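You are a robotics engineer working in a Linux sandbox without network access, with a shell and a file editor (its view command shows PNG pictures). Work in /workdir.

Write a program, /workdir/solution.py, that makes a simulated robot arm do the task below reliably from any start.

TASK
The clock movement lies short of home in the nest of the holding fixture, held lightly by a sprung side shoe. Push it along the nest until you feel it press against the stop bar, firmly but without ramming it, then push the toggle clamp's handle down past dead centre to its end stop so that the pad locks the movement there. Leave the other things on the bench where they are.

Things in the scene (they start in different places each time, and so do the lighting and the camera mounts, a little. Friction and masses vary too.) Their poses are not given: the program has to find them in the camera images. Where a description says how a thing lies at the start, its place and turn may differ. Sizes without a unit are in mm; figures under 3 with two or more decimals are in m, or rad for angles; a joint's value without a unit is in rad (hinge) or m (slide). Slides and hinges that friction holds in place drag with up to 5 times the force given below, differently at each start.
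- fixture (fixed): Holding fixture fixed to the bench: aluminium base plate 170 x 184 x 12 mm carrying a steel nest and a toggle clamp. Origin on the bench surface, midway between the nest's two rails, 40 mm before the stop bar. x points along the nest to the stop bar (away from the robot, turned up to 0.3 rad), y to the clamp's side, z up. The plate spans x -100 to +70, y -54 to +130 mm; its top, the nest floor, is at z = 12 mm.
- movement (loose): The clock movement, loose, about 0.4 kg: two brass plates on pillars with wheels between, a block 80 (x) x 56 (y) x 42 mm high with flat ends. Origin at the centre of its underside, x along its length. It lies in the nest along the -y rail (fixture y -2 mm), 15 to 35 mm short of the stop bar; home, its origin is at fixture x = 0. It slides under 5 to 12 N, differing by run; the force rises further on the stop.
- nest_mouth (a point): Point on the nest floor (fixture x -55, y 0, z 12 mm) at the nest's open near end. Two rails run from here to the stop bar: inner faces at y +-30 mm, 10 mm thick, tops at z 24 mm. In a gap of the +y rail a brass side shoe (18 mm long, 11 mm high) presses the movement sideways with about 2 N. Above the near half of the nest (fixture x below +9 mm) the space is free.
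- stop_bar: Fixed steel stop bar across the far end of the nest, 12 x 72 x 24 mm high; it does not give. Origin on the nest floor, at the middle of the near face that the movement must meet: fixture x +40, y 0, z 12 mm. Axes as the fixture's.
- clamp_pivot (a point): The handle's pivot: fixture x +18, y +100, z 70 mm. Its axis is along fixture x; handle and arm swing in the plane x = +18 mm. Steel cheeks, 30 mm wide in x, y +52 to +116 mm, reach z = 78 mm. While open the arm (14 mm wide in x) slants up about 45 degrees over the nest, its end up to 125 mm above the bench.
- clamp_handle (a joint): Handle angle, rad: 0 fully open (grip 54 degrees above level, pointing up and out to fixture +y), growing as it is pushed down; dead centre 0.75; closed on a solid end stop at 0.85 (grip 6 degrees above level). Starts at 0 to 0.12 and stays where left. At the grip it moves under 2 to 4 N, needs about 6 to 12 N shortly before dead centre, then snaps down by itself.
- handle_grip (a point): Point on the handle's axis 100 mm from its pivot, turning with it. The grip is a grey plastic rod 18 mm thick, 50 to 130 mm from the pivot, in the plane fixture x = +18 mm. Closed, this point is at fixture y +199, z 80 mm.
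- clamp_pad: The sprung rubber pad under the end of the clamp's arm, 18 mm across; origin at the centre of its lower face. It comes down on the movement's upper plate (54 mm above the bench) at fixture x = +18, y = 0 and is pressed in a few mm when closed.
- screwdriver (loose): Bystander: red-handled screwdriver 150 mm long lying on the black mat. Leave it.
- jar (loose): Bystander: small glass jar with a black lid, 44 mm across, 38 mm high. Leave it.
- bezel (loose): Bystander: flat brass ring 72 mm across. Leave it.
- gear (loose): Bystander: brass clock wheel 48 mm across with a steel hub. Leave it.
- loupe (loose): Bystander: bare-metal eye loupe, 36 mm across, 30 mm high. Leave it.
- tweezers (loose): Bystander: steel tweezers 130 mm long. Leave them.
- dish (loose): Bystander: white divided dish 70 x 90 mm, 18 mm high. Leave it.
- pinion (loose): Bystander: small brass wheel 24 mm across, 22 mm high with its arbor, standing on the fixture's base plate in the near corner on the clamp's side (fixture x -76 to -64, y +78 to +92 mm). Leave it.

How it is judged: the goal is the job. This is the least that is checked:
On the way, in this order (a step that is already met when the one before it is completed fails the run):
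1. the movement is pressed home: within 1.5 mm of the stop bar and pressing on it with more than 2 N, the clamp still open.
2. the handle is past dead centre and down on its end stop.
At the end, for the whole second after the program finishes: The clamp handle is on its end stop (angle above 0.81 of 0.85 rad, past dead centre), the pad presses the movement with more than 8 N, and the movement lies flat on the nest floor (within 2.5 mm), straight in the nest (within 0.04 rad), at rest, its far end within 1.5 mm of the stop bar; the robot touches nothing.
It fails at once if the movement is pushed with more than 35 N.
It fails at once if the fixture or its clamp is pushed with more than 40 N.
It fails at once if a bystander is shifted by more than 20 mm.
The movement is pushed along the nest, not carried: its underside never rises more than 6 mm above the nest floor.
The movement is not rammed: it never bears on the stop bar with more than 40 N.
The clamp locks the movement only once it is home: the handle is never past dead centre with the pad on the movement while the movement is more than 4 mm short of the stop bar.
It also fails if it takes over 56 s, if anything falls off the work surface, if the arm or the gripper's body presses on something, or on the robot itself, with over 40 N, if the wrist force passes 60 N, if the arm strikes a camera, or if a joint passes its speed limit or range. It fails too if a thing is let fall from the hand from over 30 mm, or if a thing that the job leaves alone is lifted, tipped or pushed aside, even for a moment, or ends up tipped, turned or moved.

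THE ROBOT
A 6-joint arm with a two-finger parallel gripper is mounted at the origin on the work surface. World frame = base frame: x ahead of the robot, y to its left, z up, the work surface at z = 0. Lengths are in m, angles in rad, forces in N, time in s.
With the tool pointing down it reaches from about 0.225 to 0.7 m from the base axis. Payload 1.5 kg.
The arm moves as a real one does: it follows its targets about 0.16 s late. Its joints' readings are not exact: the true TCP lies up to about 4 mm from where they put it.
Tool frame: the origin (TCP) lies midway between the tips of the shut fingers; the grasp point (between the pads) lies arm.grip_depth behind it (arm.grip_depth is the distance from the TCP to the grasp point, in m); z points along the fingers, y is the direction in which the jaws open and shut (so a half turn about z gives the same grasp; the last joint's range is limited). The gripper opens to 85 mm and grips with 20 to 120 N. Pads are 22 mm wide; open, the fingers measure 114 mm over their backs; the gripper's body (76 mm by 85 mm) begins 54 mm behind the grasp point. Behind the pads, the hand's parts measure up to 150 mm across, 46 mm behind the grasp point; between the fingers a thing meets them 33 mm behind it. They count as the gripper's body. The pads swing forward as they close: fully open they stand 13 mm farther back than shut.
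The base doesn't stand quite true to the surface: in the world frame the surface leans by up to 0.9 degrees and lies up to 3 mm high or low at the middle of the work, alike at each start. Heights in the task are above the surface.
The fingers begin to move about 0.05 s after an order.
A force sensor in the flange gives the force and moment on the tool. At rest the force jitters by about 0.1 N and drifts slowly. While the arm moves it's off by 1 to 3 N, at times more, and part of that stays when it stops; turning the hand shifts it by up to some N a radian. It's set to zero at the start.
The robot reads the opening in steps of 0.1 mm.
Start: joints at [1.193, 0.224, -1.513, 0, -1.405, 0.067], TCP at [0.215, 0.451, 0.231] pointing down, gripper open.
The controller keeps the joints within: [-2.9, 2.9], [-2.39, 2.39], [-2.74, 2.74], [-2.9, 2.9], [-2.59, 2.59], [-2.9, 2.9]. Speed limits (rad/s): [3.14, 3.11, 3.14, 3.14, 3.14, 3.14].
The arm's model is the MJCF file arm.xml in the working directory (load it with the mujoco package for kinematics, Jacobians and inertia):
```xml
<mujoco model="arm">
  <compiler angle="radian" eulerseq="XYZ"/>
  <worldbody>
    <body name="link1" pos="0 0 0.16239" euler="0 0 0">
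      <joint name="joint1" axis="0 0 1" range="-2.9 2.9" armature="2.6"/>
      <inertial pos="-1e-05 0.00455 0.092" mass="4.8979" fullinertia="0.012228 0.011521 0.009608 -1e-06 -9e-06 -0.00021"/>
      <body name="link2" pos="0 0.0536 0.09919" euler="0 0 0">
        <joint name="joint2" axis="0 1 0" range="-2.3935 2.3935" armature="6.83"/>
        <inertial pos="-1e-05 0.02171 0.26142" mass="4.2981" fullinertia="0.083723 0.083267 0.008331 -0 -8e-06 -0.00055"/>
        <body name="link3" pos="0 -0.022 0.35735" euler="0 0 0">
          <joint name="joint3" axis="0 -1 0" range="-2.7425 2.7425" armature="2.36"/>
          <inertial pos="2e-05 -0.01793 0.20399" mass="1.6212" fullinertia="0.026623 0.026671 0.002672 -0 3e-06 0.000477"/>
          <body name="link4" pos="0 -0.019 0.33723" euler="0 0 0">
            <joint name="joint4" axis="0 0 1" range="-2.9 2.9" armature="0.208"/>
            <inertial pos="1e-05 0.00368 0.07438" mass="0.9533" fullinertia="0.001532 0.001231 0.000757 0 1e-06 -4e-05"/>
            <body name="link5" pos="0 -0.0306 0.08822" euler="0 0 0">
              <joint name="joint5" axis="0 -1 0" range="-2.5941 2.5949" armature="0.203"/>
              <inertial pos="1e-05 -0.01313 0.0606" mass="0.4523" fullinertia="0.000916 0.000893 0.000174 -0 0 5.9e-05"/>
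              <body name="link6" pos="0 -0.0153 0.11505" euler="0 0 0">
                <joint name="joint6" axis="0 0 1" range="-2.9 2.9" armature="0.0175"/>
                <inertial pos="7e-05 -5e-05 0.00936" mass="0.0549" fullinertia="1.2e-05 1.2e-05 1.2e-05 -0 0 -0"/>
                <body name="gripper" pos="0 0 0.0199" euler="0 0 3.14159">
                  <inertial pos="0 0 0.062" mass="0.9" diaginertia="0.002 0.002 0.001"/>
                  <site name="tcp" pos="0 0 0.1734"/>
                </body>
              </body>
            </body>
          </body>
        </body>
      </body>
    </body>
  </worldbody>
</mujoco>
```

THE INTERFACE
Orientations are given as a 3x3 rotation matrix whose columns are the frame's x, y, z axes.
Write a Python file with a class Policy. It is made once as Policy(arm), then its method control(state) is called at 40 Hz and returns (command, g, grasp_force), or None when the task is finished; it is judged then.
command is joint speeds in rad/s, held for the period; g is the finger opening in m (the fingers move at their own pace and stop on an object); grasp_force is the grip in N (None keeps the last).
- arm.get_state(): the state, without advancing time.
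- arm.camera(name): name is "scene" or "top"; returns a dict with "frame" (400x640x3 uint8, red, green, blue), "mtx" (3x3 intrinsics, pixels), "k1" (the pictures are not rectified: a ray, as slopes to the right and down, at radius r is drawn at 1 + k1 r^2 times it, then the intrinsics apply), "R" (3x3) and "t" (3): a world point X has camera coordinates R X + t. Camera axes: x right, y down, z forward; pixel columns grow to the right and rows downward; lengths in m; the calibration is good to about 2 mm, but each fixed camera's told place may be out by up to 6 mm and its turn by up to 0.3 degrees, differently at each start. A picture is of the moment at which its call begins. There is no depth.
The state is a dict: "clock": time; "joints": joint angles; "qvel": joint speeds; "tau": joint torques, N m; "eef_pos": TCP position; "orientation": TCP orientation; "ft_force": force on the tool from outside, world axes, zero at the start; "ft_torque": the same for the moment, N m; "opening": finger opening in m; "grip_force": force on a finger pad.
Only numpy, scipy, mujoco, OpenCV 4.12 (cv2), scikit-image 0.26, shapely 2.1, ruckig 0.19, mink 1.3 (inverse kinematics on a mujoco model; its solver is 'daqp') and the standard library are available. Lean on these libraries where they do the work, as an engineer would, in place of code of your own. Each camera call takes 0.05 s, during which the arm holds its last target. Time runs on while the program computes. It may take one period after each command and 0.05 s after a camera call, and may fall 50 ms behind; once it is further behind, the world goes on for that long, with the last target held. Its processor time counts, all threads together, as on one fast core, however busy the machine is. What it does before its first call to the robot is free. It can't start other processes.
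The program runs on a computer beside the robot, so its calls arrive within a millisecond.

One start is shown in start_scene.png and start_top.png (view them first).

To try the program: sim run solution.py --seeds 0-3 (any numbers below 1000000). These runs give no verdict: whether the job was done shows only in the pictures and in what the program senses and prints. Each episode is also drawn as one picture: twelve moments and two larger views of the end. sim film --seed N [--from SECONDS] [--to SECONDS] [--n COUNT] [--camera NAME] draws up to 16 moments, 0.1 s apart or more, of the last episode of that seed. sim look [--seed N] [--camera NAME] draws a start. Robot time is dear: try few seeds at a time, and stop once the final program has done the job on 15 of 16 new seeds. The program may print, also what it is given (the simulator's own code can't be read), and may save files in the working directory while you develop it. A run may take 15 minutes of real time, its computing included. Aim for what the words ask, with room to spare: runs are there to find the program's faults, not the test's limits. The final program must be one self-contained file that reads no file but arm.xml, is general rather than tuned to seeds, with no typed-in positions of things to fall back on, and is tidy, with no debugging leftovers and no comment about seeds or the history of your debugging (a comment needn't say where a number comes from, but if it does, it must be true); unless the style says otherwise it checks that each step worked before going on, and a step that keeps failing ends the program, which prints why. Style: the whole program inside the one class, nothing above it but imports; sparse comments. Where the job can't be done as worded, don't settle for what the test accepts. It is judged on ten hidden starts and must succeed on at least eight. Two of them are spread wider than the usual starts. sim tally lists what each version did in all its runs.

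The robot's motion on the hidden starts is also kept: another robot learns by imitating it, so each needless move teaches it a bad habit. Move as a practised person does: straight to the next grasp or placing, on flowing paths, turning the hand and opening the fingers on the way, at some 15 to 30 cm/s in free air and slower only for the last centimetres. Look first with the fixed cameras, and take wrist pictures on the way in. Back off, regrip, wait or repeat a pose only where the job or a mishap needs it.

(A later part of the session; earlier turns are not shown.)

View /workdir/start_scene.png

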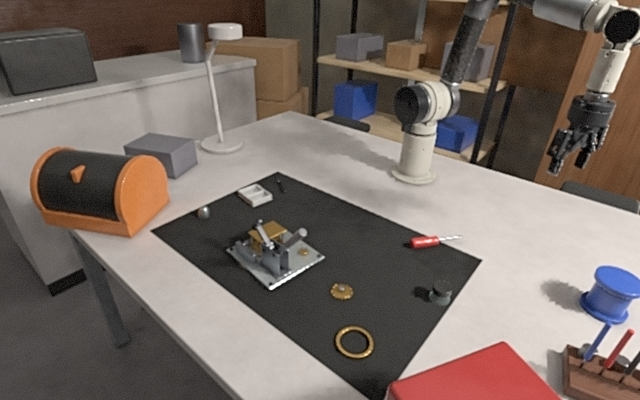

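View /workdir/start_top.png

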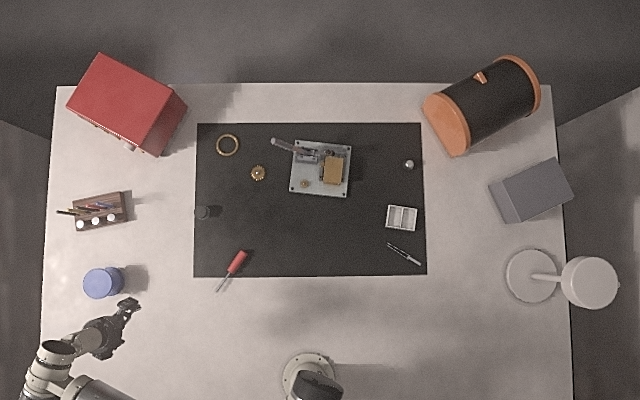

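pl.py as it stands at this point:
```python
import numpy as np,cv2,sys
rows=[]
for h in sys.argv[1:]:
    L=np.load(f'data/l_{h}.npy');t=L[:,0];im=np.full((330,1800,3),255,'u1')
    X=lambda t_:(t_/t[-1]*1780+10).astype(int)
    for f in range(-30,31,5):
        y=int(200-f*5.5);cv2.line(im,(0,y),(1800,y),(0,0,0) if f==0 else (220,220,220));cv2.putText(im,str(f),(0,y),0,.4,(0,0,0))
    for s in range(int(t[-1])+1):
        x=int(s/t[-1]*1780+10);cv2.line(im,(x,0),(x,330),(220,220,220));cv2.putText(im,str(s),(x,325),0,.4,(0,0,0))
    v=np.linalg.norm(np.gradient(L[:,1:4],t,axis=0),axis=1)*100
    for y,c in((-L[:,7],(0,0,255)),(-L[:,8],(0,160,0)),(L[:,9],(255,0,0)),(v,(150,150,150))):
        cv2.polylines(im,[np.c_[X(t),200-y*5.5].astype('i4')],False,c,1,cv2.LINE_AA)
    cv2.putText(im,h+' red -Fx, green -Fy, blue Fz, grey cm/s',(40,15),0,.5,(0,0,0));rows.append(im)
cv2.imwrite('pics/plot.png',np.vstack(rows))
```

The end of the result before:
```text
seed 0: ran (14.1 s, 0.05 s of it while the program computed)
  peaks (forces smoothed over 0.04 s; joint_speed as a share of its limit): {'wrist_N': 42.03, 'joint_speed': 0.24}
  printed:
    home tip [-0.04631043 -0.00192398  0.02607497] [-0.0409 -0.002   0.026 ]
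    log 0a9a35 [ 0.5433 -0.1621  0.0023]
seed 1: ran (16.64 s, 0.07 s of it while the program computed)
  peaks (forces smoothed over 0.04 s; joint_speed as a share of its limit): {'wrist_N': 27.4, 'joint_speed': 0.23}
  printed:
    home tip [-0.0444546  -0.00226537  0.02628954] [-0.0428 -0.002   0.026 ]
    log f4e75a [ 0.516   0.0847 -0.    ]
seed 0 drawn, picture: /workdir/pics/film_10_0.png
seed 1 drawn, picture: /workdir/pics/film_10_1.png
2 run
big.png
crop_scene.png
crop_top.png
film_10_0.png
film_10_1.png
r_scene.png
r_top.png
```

```bash
cd /workdir; python3 pl.py 0a9a35 f4e75a
```

View /workdir/pics/plot.png

View /workdir/pics/film_10_0.png

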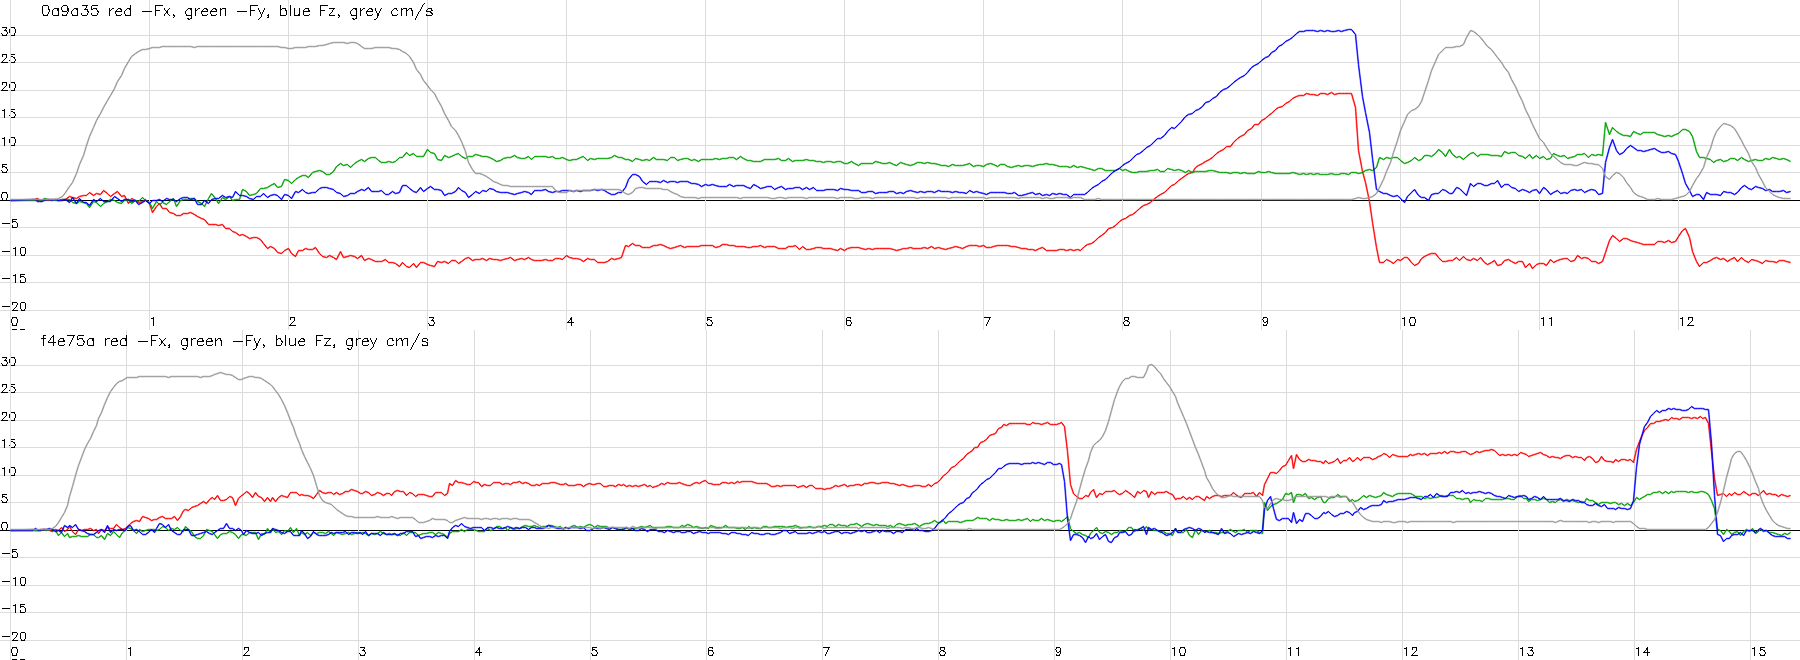

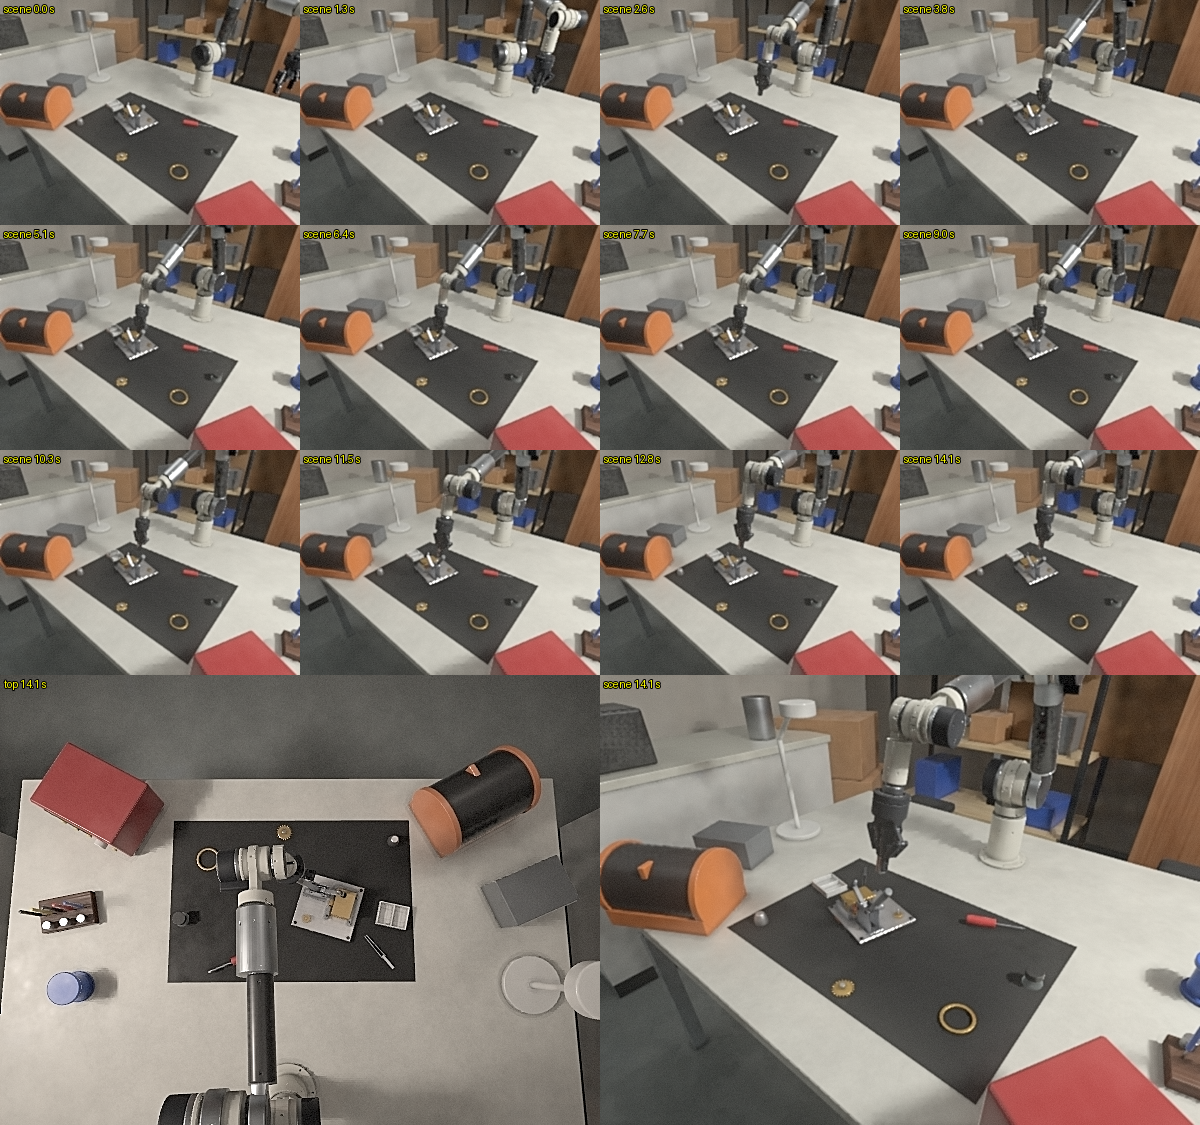

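```bash
cd /workdir; cat > pr.py <<'E'
import numpy as np,sys
np.set_printoptions(precision=2,suppress=True,linewidth=220)
h,a,b,k=sys.argv[1],float(sys.argv[2]),float(sys.argv[3]),int(sys.argv[4])
L=np.load(f'data/l_{h}.npy');m=L[(L[:,0]>a)&(L[:,0]<b)];o=m[0,10:13];f0=m[:6,7:10].mean(0);t0=m[:6,20:23].mean(0)
for r in m[::k]:print('%.2f'%r[0],(r[1:4]-o)*1e3,(r[4:7]-r[1:4])*1e3,r[7:10]-f0,r[20:23]-t0,'%.1f'%(r[13]*1e3))
E
python3 pr.py 0a9a35 3.9 9.9 6; python3 pr.py f4e75a 3.3 9.2 6;python3 pr.py f4e75a 10.5 15 4; sim film --seed 1 --from 3.5 --to 15 --n 6
```

```text
3.92 [-74.    -1.84  26.89] [ 1.5  -0.16 -0.89] [ 0.18 -0.07 -0.03] [-0.   -0.01  0.  ] 0.0
4.08 [-71.86  -1.91  26.64] [ 2.36 -0.09 -0.64] [0.15 0.01 0.19] [-0.    0.    0.01] 0.0
4.22 [-69.13  -1.94  26.59] [ 2.63 -0.06 -0.59] [ 0.87 -0.24  0.12] [ 0.   -0.03 -0.01] 0.0
4.38 [-66.33  -1.95  26.53] [ 2.83 -0.05 -0.53] [ 0.1  -0.25 -0.29] [-0.01 -0.01 -0.01] 0.0
4.53 [-63.96  -1.98  26.41] [ 3.46 -0.02 -0.41] [-2.29  0.08  2.64] [0.02 0.37 0.  ] -0.0
4.67 [-60.75  -1.94  26.42] [ 2.05 -0.06 -0.42] [-2.44  0.07  1.55] [0.04 0.37 0.02] 0.0
4.83 [-58.56  -1.91  26.39] [ 0.46 -0.09 -0.39] [-2.25  0.07  1.67] [0.05 0.36 0.01] -0.0
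4.97 [-57.9   -1.96  26.42] [ 0.4  -0.04 -0.42] [-2.21 -0.05  0.83] [0.05 0.38 0.01] 0.0
5.12 [-57.24  -1.94  26.44] [ 0.34 -0.06 -0.44] [-2.46 -0.15  0.85] [0.07 0.37 0.01] 0.0
5.28 [-56.65  -1.95  26.42] [ 0.35 -0.05 -0.42] [-2.12 -0.22  1.02] [0.06 0.38 0.02] 0.0
5.42 [-56.    -1.94  26.47] [ 0.3  -0.06 -0.47] [-1.98  0.    0.71] [0.09 0.37 0.02] 0.0
5.58 [-55.38  -1.96  26.46] [ 0.28 -0.04 -0.46] [-1.79  0.26  0.23] [0.09 0.38 0.01] 0.0
5.72 [-54.77  -1.93  26.48] [ 0.27 -0.07 -0.48] [-1.53  0.09  0.57] [0.1  0.37 0.02] 0.0
5.88 [-54.18  -1.93  26.47] [ 0.28 -0.07 -0.47] [-1.67  0.38  0.35] [0.12 0.37 0.03] 0.0
6.03 [-53.54  -1.97  26.48] [ 0.24 -0.03 -0.48] [-1.77  0.73  0.22] [0.13 0.38 0.03] 0.0
6.17 [-52.93  -1.94  26.5 ] [ 0.23 -0.06 -0.5 ] [-1.76  0.77 -0.04] [0.14 0.39 0.03] 0.0
6.33 [-52.34  -1.96  26.49] [ 0.24 -0.04 -0.49] [-1.67  0.57 -0.07] [0.15 0.39 0.04] 0.0
6.47 [-51.73  -1.95  26.5 ] [ 0.23 -0.05 -0.5 ] [-1.92  1.13  0.15] [0.16 0.39 0.04] 0.0
6.62 [-51.15  -1.97  26.5 ] [ 0.25 -0.03 -0.5 ] [-2.09  0.74 -0.01] [0.17 0.4  0.03] 0.0
6.78 [-50.57  -1.95  26.46] [ 0.27 -0.05 -0.46] [-1.93  0.85 -0.25] [0.18 0.4  0.05] 0.0
6.92 [-49.93  -1.96  26.51] [ 0.23 -0.04 -0.51] [-2.25  1.36 -0.31] [0.2  0.41 0.04] 0.0
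7.08 [-49.34  -1.93  26.52] [ 0.24 -0.07 -0.52] [-2.08  1.01 -0.34] [0.19 0.42 0.05] 0.0
7.22 [-48.71  -1.95  26.5 ] [ 0.21 -0.05 -0.5 ] [-2.02  1.27 -0.33] [0.21 0.41 0.05] 0.0
7.38 [-48.15  -1.94  26.5 ] [ 0.25 -0.06 -0.5 ] [-1.39  1.16 -0.56] [0.22 0.39 0.05] 0.0
7.53 [-47.56  -1.94  26.48] [ 0.26 -0.06 -0.48] [-1.39  1.16 -0.63] [0.22 0.39 0.05] 0.0
7.67 [-46.96  -1.98  26.5 ] [ 0.26 -0.02 -0.5 ] [-1.55  1.42 -0.6 ] [0.24 0.4  0.06] 0.0
7.83 [-46.68  -1.92  26.44] [ 0.58 -0.08 -0.44] [-3.67  1.72  1.19] [0.28 0.72 0.06] -0.0
7.97 [-46.62  -1.95  26.39] [ 1.12 -0.05 -0.39] [-6.57  1.71  4.04] [0.33 1.13 0.07] -0.0
8.12 [-46.57  -1.95  26.33] [ 1.67 -0.05 -0.33] [-9.06  2.12  6.83] [0.36 1.48 0.08] -0.0
8.28 [-46.55  -1.94  26.24] [ 2.25 -0.06 -0.24] [-11.58   2.22   9.64] [0.38 1.87 0.1 ] -0.0
8.43 [-46.49  -1.93  26.21] [ 2.79 -0.07 -0.21] [-14.38   2.04  12.59] [0.4  2.23 0.09] -0.0
8.57 [-46.46  -1.93  26.18] [ 3.36 -0.07 -0.18] [-17.1    2.14  15.46] [0.43 2.61 0.09] -0.0
8.72 [-46.39  -1.93  26.19] [ 3.89 -0.07 -0.19] [-19.7    2.42  18.39] [0.45 3.   0.1 ] -0.0
8.88 [-46.35  -1.95  26.16] [ 4.45 -0.05 -0.16] [-22.52   2.38  20.96] [0.48 3.38 0.1 ] -0.0
9.03 [-46.34  -1.94  26.13] [ 5.04 -0.06 -0.13] [-25.35   2.4   24.24] [0.5  3.78 0.11] -0.0
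9.18 [-46.32  -1.91  26.1 ] [ 5.42 -0.09 -0.1 ] [-28.16   2.52  27.28] [0.53 4.16 0.12] -0.0
9.32 [-46.26  -1.94  26.11] [ 5.36 -0.06 -0.11] [-29.88   2.74  29.15] [0.54 4.42 0.11] -0.0
9.47 [-46.29  -1.93  26.09] [ 5.39 -0.07 -0.09] [-29.75   2.82  29.17] [0.54 4.43 0.11] -0.0
9.62 [-46.25  -1.94  26.14] [-0.52 -0.06  0.03] [-29.83   2.8   29.4 ] [0.56 4.44 0.12] -0.0
9.78 [-46.59  -1.98  26.26] [-5.24  0.04  4.78] [-10.23   1.87  10.73] [0.45 1.52 0.09] -0.0
3.32 [-82.22  -2.93  26.75] [ 2.22  0.93 -0.75] [-0.11  0.01 -0.05] [-0.  0. -0.] 0.0
3.47 [-78.82  -3.17  26.76] [ 1.82  1.17 -0.76] [ 0.29 -0.27  0.18] [-0.01 -0.01  0.  ] 0.0
3.62 [-76.5   -3.19  26.6 ] [ 2.5   1.19 -0.6 ] [ 0.7  -0.29 -0.69] [-0.01  0.    0.  ] 0.0
3.77 [-73.69  -2.52  26.54] [ 2.69  0.52 -0.54] [ 0.22  0.54 -1.04] [-0.   -0.    0.02] 0.0
3.92 [-71.19  -2.19  26.39] [ 3.19  0.19 -0.39] [-1.66 -0.47  1.25] [-0.11  0.26 -0.03] 0.0
4.07 [-68.07  -2.01  26.43] [ 3.07  0.01 -0.43] [-1.11 -0.47  0.99] [-0.14  0.26 -0.03] 0.0
4.22 [-65.03  -1.9   26.42] [ 3.03 -0.1  -0.42] [-1.79 -1.45  0.79] [-0.16  0.27 -0.04] 0.0
4.37 [-61.96  -1.86  26.48] [ 2.96 -0.14 -0.48] [-1.77 -1.14  1.03] [-0.19  0.26 -0.04] 0.0
4.52 [-59.11  -1.83  26.48] [ 0.71 -0.17 -0.48] [-1.14 -1.62  0.93] [-0.19  0.25 -0.05] 0.0
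4.67 [-58.13  -1.78  26.38] [ 0.33 -0.22 -0.38] [-1.79 -1.53  1.16] [-0.21  0.27 -0.05] 0.0
4.82 [-57.49  -1.75  26.44] [ 0.29 -0.25 -0.44] [-1.2  -1.03  0.75] [-0.22  0.25 -0.04] 0.0
4.97 [-56.87  -1.89  26.45] [ 0.27 -0.11 -0.45] [-1.43 -1.61  0.4 ] [-0.17  0.24 -0.05] 0.0
5.12 [-56.24  -1.97  26.44] [ 0.24 -0.03 -0.44] [-1.12 -1.33  0.96] [-0.2   0.25 -0.05] 0.0
5.27 [-55.62  -2.02  26.48] [ 0.22  0.02 -0.48] [-1.13 -0.8   0.58] [-0.21  0.25 -0.04] 0.0
5.42 [-55.    -2.06  26.49] [ 0.2   0.06 -0.49] [-1.04 -1.31  0.52] [-0.21  0.24 -0.05] 0.0
5.57 [-54.41  -2.04  26.49] [ 0.21  0.04 -0.49] [-0.96 -1.17  0.71] [-0.21  0.25 -0.06] 0.0
5.72 [-53.79  -2.07  26.52] [ 0.19  0.07 -0.52] [-1.57 -1.24  0.18] [-0.22  0.25 -0.05] 0.0
5.87 [-53.21  -2.05  26.51] [ 0.21  0.05 -0.51] [-1.18 -1.52  0.25] [-0.21  0.26 -0.06] 0.0
6.02 [-52.62  -2.04  26.49] [ 0.22  0.04 -0.49] [-1.57 -1.12 -0.05] [-0.22  0.26 -0.06] 0.0
6.17 [-51.99  -2.05  26.5 ] [ 0.19  0.05 -0.5 ] [-1.77 -1.55 -0.06] [-0.22  0.25 -0.06] 0.0
6.32 [-51.38  -2.08  26.54] [ 0.18  0.08 -0.54] [-1.92 -1.15 -0.34] [-0.23  0.25 -0.06] 0.0
6.47 [-50.77  -2.06  26.51] [ 0.17  0.06 -0.51] [-1.53 -1.1  -0.25] [-0.23  0.25 -0.06] 0.0
6.62 [-50.16  -2.06  26.54] [ 0.16  0.06 -0.54] [-1.21 -1.36 -0.12] [-0.24  0.25 -0.06] 0.0
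6.77 [-49.59  -2.06  26.49] [ 0.19  0.06 -0.49] [-1.18 -1.57  0.25] [-0.25  0.25 -0.05] 0.0
6.92 [-48.95  -2.03  26.55] [ 0.15  0.03 -0.55] [-1.13 -1.16 -0.17] [-0.24  0.25 -0.06] 0.0
7.07 [-48.34  -2.07  26.55] [ 0.14  0.07 -0.55] [-0.74 -1.73 -0.03] [-0.26  0.24 -0.06] 0.0
7.22 [-47.75  -2.06  26.54] [ 0.15  0.06 -0.54] [-1.02 -1.39  0.17] [-0.25  0.25 -0.07] 0.0
7.37 [-47.18  -2.05  26.53] [ 0.18  0.05 -0.53] [-1.52 -1.77  0.48] [-0.25  0.24 -0.06] 0.0
7.52 [-46.57  -2.04  26.52] [ 0.17  0.04 -0.52] [-1.74 -1.54  0.4 ] [-0.26  0.24 -0.06] 0.0
7.67 [-45.95  -2.09  26.56] [ 0.15  0.09 -0.56] [-1.28 -1.92  0.19] [-0.26  0.25 -0.06] 0.0
7.82 [-45.37  -2.08  26.53] [ 0.17  0.08 -0.53] [-1.21 -1.79  0.81] [-0.26  0.25 -0.07] 0.0
7.97 [-44.8   -2.07  26.53] [ 0.2   0.07 -0.53] [-1.53 -2.43  0.81] [-0.3   0.36 -0.07] 0.0
8.12 [-44.71  -2.1   26.44] [ 0.71  0.1  -0.44] [-4.52 -2.32  3.98] [-0.35  0.72 -0.09] 0.0
8.27 [-44.61  -2.17  26.37] [ 1.21  0.17 -0.37] [-7.2  -2.51  6.44] [-0.41  1.08 -0.1 ] 0.0
8.42 [-44.55  -2.27  26.3 ] [ 1.75  0.27 -0.3 ] [-9.67 -2.78  9.65] [-0.44  1.44 -0.1 ] 0.0
8.57 [-44.48  -2.26  26.3 ] [ 1.68  0.26 -0.3 ] [-12.22  -2.58  12.15] [-0.43  1.75 -0.09] 0.0
8.72 [-44.48  -2.3   26.28] [ 1.68  0.3  -0.28] [-12.5   -2.48  12.5 ] [-0.43  1.8  -0.09] 0.0
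8.87 [-44.49  -2.31  26.28] [-0.02  0.31 -0.26] [-12.58  -2.5   12.76] [-0.43  1.81 -0.11] 0.0
9.02 [-44.5   -2.28  26.25] [-3.26  0.29  1.83] [-12.39  -2.52  12.54] [-0.42  1.8  -0.1 ] 0.0
9.17 [-44.92  -2.18  27.56] [-8.7   0.72 14.7 ] [ 0.23 -0.53 -0.34] [-0.   -0.01 -0.  ] 0.0
10.52 [ 15.92 134.14 166.71] [ 2.08  9.96 -5.1 ] [ 0.08 -0.19  0.2 ] [0.   0.   0.01] 0.0
10.62 [ 17.02 139.68 164.32] [ 0.98  9.56 -5.84] [0.49 0.02 0.02] [-0. -0. -0.] 0.0
10.72 [ 17.84 145.19 161.71] [ 0.16  9.01 -6.64] [-0.38 -0.09  0.62] [-0.   -0.01 -0.  ] 0.0
10.82 [ 18.6  150.22 159.05] [-0.6   8.74 -7.67] [-1.91 -5.16  4.47] [-1.03  0.24 -0.15] -0.0
10.92 [ 18.8  154.18 156.42] [-0.8   9.32 -9.  ] [-3.94 -4.97  2.77] [-1.03  0.68 -0.13] -0.0
11.02 [ 19.08 158.58 153.18] [-1.08  9.23 -9.97] [-6.21 -6.64  2.86] [-1.31  1.13 -0.16] -0.0
11.12 [ 19.62 163.27 149.68] [ -1.62   8.6  -10.91] [-6.37 -6.6   2.68] [-1.29  1.13 -0.17] -0.0
11.22 [ 19.63 167.55 145.37] [ -1.63   8.11 -11.29] [-6.31 -5.99  3.55] [-1.18  1.08 -0.16] -0.0
11.32 [ 19.64 171.66 140.9 ] [ -1.64   7.52 -11.69] [-5.77 -5.06  3.99] [-1.17  1.08 -0.14] -0.0
11.42 [ 19.67 175.47 136.24] [ -1.67   6.95 -12.11] [-6.09 -5.95  3.38] [-1.15  1.1  -0.14] -0.0
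11.52 [ 19.69 179.01 131.26] [-1.69  4.74 -9.4 ] [-6.28 -6.14  4.14] [-1.15  1.11 -0.14] -0.0
11.62 [ 19.69 181.71 127.05] [-1.69  2.77 -6.51] [-6.78 -5.5   4.25] [-1.11  1.02 -0.14] -0.0
11.72 [ 19.73 182.96 124.96] [-1.73  2.23 -5.75] [-6.75 -6.43  5.14] [-1.18  1.1  -0.15] -0.0
11.82 [ 19.74 183.7  123.64] [-1.74  2.18 -5.77] [-7.21 -6.36  5.54] [-1.21  1.16 -0.16] -0.0
11.92 [ 19.77 184.45 122.33] [-1.77  2.11 -5.8 ] [-7.3  -6.14  6.01] [-1.2   1.19 -0.16] -0.0
12.02 [ 19.74 185.15 121.  ] [-1.74  2.07 -5.83] [-6.96 -6.73  6.33] [-1.2   1.21 -0.15] -0.0
12.12 [ 19.78 185.83 119.73] [-1.78  2.02 -5.92] [-7.28 -6.25  6.68] [-1.2   1.22 -0.15] -0.0
12.22 [ 19.79 186.5  118.36] [-1.79  1.96 -5.93] [-7.17 -5.99  6.91] [-1.19  1.23 -0.14] -0.0
12.32 [ 19.8  187.18 117.03] [-1.8   1.88 -5.98] [-7.69 -6.23  7.13] [-1.19  1.24 -0.15] -0.0
12.42 [ 19.75 187.8  115.62] [-1.75  1.83 -5.96] [-7.89 -6.33  7.58] [-1.18  1.23 -0.14] -0.0
12.52 [ 19.82 188.41 114.28] [-1.82  1.79 -6.02] [-7.92 -5.58  8.04] [-1.17  1.24 -0.13] -0.0
12.62 [ 19.8  189.02 112.86] [-1.8   1.71 -6.01] [-7.45 -5.62  7.73] [-1.17  1.24 -0.13] -0.0
12.72 [ 19.8  189.59 111.44] [-1.8   1.66 -6.  ] [-8.09 -5.76  7.49] [-1.15  1.24 -0.14] -0.0
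12.82 [ 19.81 190.18 110.02] [-1.81  1.56 -6.  ] [-7.45 -5.73  6.94] [-1.14  1.24 -0.13] -0.0
12.92 [ 19.83 190.74 108.59] [-1.83  1.48 -6.  ] [-7.37 -5.76  7.04] [-1.13  1.23 -0.13] -0.0
13.02 [ 19.81 191.22 107.14] [-1.81  1.45 -5.99] [-7.64 -6.34  6.95] [-1.13  1.22 -0.14] -0.0
13.12 [ 19.81 191.7  105.67] [-1.81  1.41 -5.96] [-7.23 -5.59  6.59] [-1.12  1.21 -0.13] -0.0
13.22 [ 19.83 192.16 104.23] [-1.83  1.36 -5.97] [-7.25 -5.92  6.94] [-1.09  1.19 -0.13] -0.0
13.32 [ 19.78 192.63 102.71] [-1.78  1.29 -5.89] [-6.88 -5.11  6.46] [-1.1   1.18 -0.13] -0.0
13.42 [ 19.79 193.04 101.23] [-1.79  1.25 -5.87] [-7.15 -5.63  6.18] [-1.09  1.18 -0.12] -0.0
13.52 [ 19.81 193.44  99.73] [-1.81  1.2  -5.84] [-6.76 -5.05  6.14] [-1.09  1.16 -0.13] -0.0
13.62 [ 19.82 193.85  98.23] [-1.82  1.12 -5.8 ] [-7.03 -5.41  5.22] [-1.07  1.15 -0.12] -0.0
13.72 [ 19.93 194.3   96.83] [-1.93  0.99 -5.88] [-7.03 -5.06  5.07] [-1.05  1.12 -0.12] -0.0
13.82 [ 19.94 194.61  95.32] [-1.94  0.96 -5.84] [-5.82 -5.2   4.77] [-0.97  1.01 -0.11] -0.0
13.92 [ 20.05 195.01  93.88] [-2.05  0.83 -5.89] [-6.39 -4.55  4.74] [-1.    1.04 -0.12] -0.0
14.02 [ 20.12 195.22  92.57] [-2.12  0.81 -5.7 ] [-8.28 -5.96 12.22] [-1.14  1.26 -0.13] -0.0
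14.12 [ 20.24 195.27  92.35] [-2.24  0.75 -5.48] [-12.16  -6.66  20.42] [-1.27  1.74 -0.15] -0.0
14.22 [ 20.28 195.3   92.32] [-2.28  0.73 -5.44] [-13.37  -7.05  22.19] [-1.36  1.95 -0.16] -0.0
14.32 [ 20.29 195.31  92.31] [-2.29  0.72 -5.43] [-14.06  -7.15  22.65] [-1.37  2.   -0.16] -0.0
14.42 [ 20.28 195.31  92.31] [-2.28  0.72 -4.51] [-14.1   -7.04  22.6 ] [-1.38  2.01 -0.16] -0.0
14.52 [ 20.3  195.34  92.31] [-2.3   0.68 -0.03] [-14.02  -7.    22.87] [-1.39  2.01 -0.16] -0.0
14.62 [ 20.27 195.29  92.28] [-2.27  0.73  9.31] [-14.03  -7.    22.73] [-1.38  2.01 -0.16] -0.0
14.72 [ 19.61 195.14  93.26] [-1.61  0.88 20.13] [ 0.06 -0.26  0.05] [-0.06 -0.02 -0.01] -0.0
14.82 [ 18.27 194.92 100.42] [-0.27  1.1  24.41] [-0.33  0.2  -0.75] [0.   0.02 0.01] 0.0
14.92 [ 18.8  195.62 114.05] [-0.8   0.4  19.03] [-0.15  0.89  0.4 ] [ 0.01 -0.    0.01] 0.0
picture: /workdir/pics/part_0_1.png
```

View /workdir/pics/part_0_1.png

View /workdir/pics/film_10_1.png

```bash
cd /workdir; python3 pr.py 0a9a35 11.2 13 3;python3 pr.py f4e75a 14.8 16 3; python3 pr.py f4e75a 13.8 14.3 1
```

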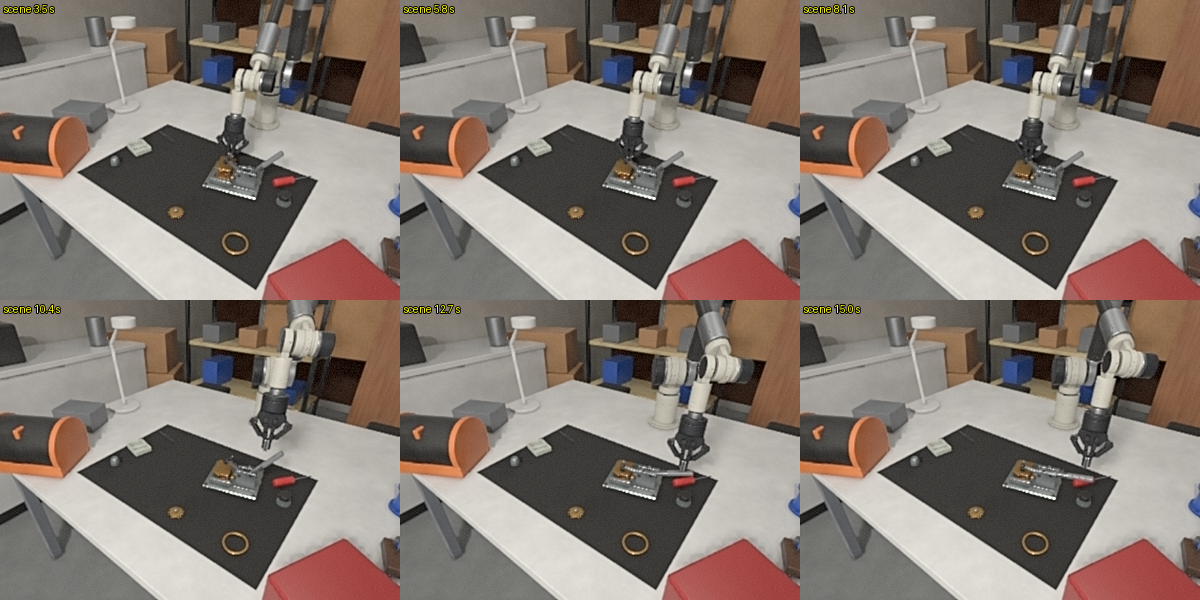

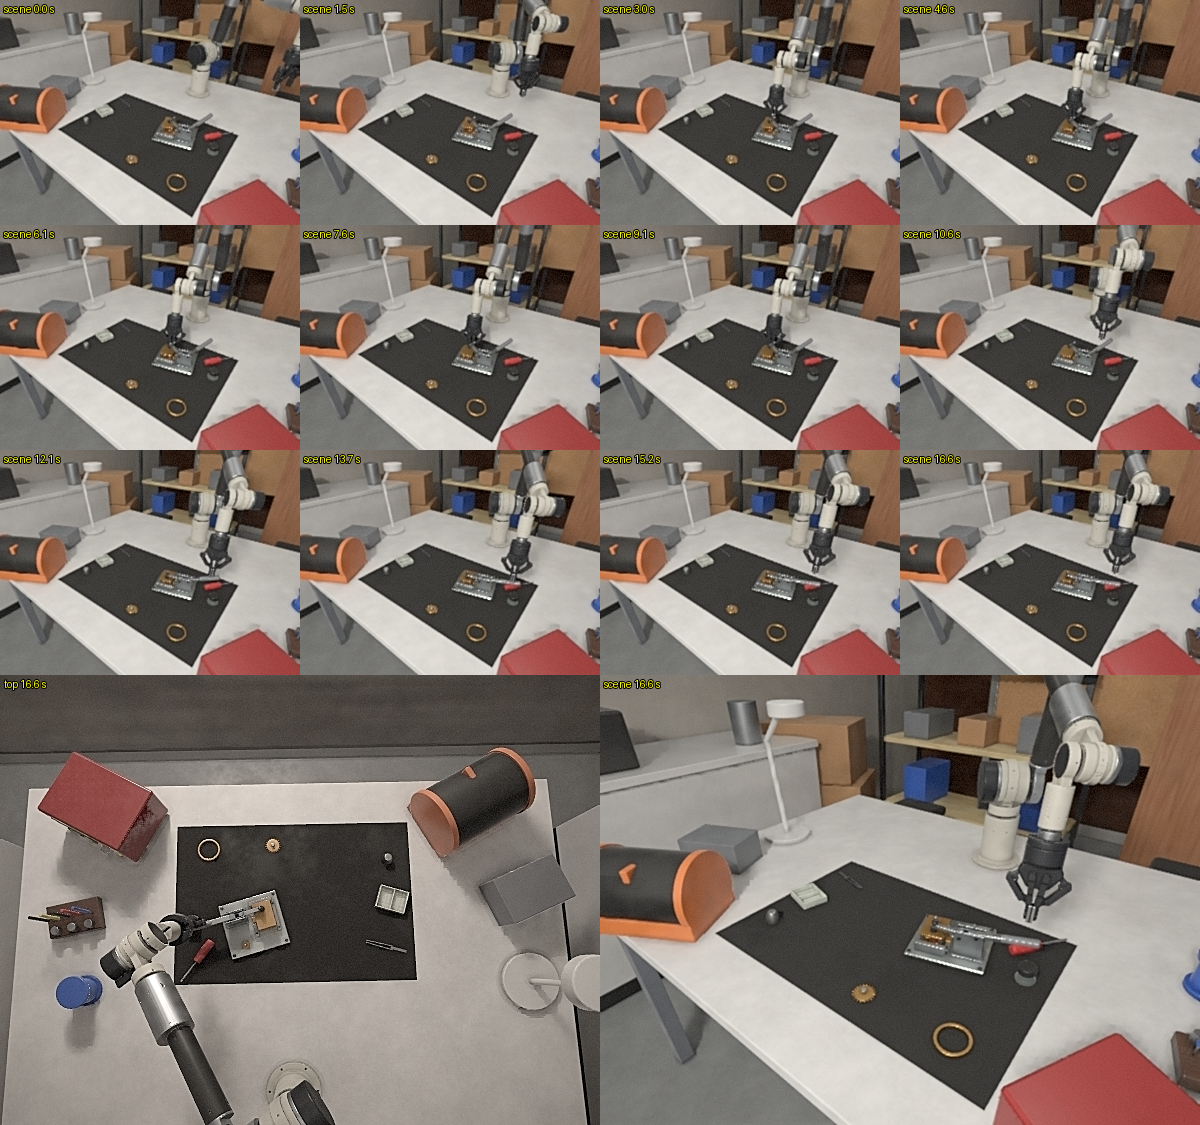

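```text
11.22 [ 16.51 133.16 167.19] [ 1.49 10.93 -5.58] [0.55 0.24 0.03] [ 0.   -0.02 -0.  ] 0.0
11.30 [ 16.13 137.4  165.07] [ 1.87 10.58 -5.78] [-0.02 -0.18  0.25] [-0. -0.  0.] 0.0
11.38 [ 16.9  141.96 162.99] [ 1.1   9.79 -6.18] [ 0.58 -0.23  0.16] [ 0.02 -0.02  0.  ] 0.0
11.45 [ 17.33 146.21 160.7 ] [ 0.67  9.2  -6.53] [ 0.51  0.02 -0.45] [ 0.01 -0.03 -0.  ] 0.0
11.53 [ 17.62 148.78 159.  ] [ 0.38  6.63 -4.83] [-4.24 -5.08  9.3 ] [-0.85  0.58 -0.1 ] -0.0
11.60 [ 17.57 151.88 157.08] [ 0.43  3.53 -2.91] [-3.68 -3.64  6.89] [-0.66  0.5  -0.08] -0.0
11.68 [ 17.52 153.55 155.93] [ 0.48  1.86 -1.75] [-3.08 -4.44  7.86] [-0.71  0.42 -0.09] -0.0
11.75 [ 17.51 154.01 155.61] [ 0.49  1.41 -1.44] [-2.57 -4.3   7.12] [-0.73  0.43 -0.1 ] -0.0
11.82 [ 17.54 154.1  155.6 ] [ 0.46  1.32 -1.23] [-2.66 -4.22  7.64] [-0.79  0.44 -0.11] -0.0
11.90 [ 17.58 154.02 155.64] [0.42 1.4  0.14] [-2.99 -3.5   6.9 ] [-0.63  0.5  -0.08] -0.0
11.97 [ 17.57 154.03 155.61] [0.43 1.38 3.97] [-3.17 -3.83  6.63] [-0.63  0.53 -0.08] -0.0
12.05 [ 17.83 154.08 155.9 ] [ 0.17  1.33 10.31] [-5.52 -4.86  1.31] [-0.92  1.07 -0.11] -0.0
12.12 [ 18.58 154.45 157.27] [-0.58  0.96 17.39] [ 0.45 -0.7  -0.76] [-0.15  0.07 -0.02] -0.0
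12.20 [ 18.99 154.95 161.23] [-0.99  0.47 22.46] [ 0.65  0.46 -0.29] [ 0.03 -0.    0.  ] 0.0
12.28 [ 18.8  155.   168.92] [-0.8   0.42 23.21] [-0.16  0.91 -0.77] [0.02 0.01 0.01] 0.0
12.35 [ 19.1  155.   179.06] [-1.1   0.41 19.71] [ 0.59  0.91 -0.29] [ 0.02 -0.    0.01] 0.0
12.43 [ 19.3  155.17 188.97] [-1.3   0.25 13.6 ] [ 0.46  0.93 -0.27] [ 0.01 -0.03 -0.  ] 0.0
12.50 [ 19.23 155.49 196.73] [-1.23 -0.08  7.24] [0.72 1.   0.32] [ 0.02 -0.03  0.  ] 0.0
12.57 [ 19.1  155.6  201.58] [-1.1  -0.18  2.59] [0.44 0.95 0.48] [ 0.03 -0.02 -0.  ] 0.0
12.65 [ 18.77 155.63 203.71] [-0.77 -0.22  0.46] [0.59 0.61 0.13] [ 0.03 -0.02 -0.  ] 0.0
12.72 [ 18.42 155.58 204.22] [-0.42 -0.16 -0.05] [ 0.41  0.66 -0.1 ] [ 0.01 -0.01 -0.  ] 0.0
12.80 [ 18.18 155.57 204.23] [-0.18 -0.16 -0.06] [ 0.61  0.97 -0.14] [ 0.03 -0.02 -0.01] 0.0
14.82 [ 18.27 194.92 100.42] [-0.27  1.1  24.41] [-0.07 -0.19 -0.66] [-0.    0.01  0.  ] 0.0
14.89 [ 18.56 195.45 110.46] [-0.56  0.58 21.01] [ 0.19 -0.29  0.13] [ 0.01 -0.01  0.  ] 0.0
14.97 [ 19.17 195.96 120.82] [-1.17  0.06 14.45] [ 0.08 -0.55  0.79] [-0.   -0.02  0.  ] 0.0
15.04 [ 19.4  196.2  129.01] [-1.4  -0.18  7.67] [0.01 0.08 0.42] [-0.   -0.01  0.  ] 0.0
15.12 [ 19.29 196.33 134.09] [-1.29 -0.3   2.79] [-0.54 -0.23  0.81] [-0.01 -0.02 -0.01] 0.0
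15.19 [ 18.96 196.32 136.35] [-0.96 -0.29  0.53] [ 0.17 -0.1  -0.02] [ 0.   -0.01  0.  ] 0.0
15.27 [ 18.54 196.27 136.9 ] [-0.54 -0.24 -0.02] [ 0.19  0.44 -0.27] [-0.   -0.    0.01] 0.0
15.34 [ 18.28 196.25 136.9 ] [-0.28 -0.23 -0.02] [ 0.46 -0.02 -0.63] [ 0.   -0.    0.01] 0.0
13.82 [ 19.94 194.61  95.32] [-1.94  0.96 -5.84] [ 0.43 -0.32  0.07] [ 0.02 -0.03  0.01] -0.0
13.84 [ 19.99 194.77  94.99] [-1.99  0.87 -5.88] [-0.2  -0.16 -0.08] [-0.    0.01  0.  ] -0.0
13.87 [ 20.01 194.82  94.62] [-2.01  0.89 -5.89] [0.14 0.18 0.13] [-0.01  0.02  0.  ] -0.0
13.89 [ 20.02 194.89  94.23] [-2.02  0.88 -5.87] [-0.23 -0.08 -0.05] [-0.01  0.01  0.  ] -0.0
13.92 [ 20.05 195.01  93.88] [-2.05  0.83 -5.89] [-0.14  0.33  0.03] [-0.   -0.   -0.01] -0.0
13.94 [ 20.03 195.06  93.48] [-2.03  0.84 -5.86] [ 0.    0.04 -0.1 ] [-0.   -0.01 -0.  ] -0.0
13.97 [ 20.04 195.15  93.13] [-2.04  0.81 -5.88] [-0.24  0.32  0.12] [-0.   -0.01 -0.  ] -0.0
13.99 [ 20.08 195.25  92.77] [-2.08  0.77 -5.9 ] [ 0.37 -0.23  1.56] [-0.04 -0.01 -0.01] -0.0
14.02 [ 20.12 195.22  92.57] [-2.12  0.81 -5.7 ] [-2.04 -1.07  7.51] [-0.14  0.22 -0.02] -0.0
14.04 [ 20.17 195.2   92.46] [-2.17  0.82 -5.59] [-3.45 -0.7  11.64] [-0.07  0.36 -0.01] -0.0
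14.07 [ 20.21 195.27  92.44] [-2.21  0.76 -5.57] [-4.67 -1.08 13.73] [-0.16  0.48 -0.01] -0.0
14.09 [ 20.22 195.28  92.41] [-2.22  0.75 -5.53] [-5.49 -1.39 15.02] [-0.24  0.62 -0.02] -0.0
14.12 [ 20.24 195.27  92.35] [-2.24  0.75 -5.48] [-5.92 -1.77 15.71] [-0.28  0.7  -0.03] -0.0
14.14 [ 20.24 195.29  92.33] [-2.24  0.73 -5.46] [-6.72 -1.77 16.71] [-0.3   0.77 -0.04] -0.0
14.17 [ 20.26 195.29  92.3 ] [-2.26  0.73 -5.43] [-6.71 -2.09 17.36] [-0.33  0.83 -0.04] -0.0
14.19 [ 20.28 195.32  92.34] [-2.28  0.71 -5.46] [-7.11 -2.   17.86] [-0.35  0.87 -0.04] -0.0
14.22 [ 20.28 195.3   92.32] [-2.28  0.73 -5.44] [-7.12 -2.17 17.48] [-0.36  0.91 -0.05] -0.0
14.24 [ 20.28 195.27  92.31] [-2.28  0.75 -5.44] [-7.29 -1.87 17.89] [-0.37  0.92 -0.05] -0.0
14.27 [ 20.25 195.29  92.3 ] [-2.25  0.74 -5.42] [-7.38 -2.23 17.87] [-0.37  0.93 -0.04] -0.0
14.29 [ 20.27 195.26  92.27] [-2.27  0.77 -5.4 ] [-7.25 -1.85 18.18] [-0.37  0.94 -0.05] -0.0
```

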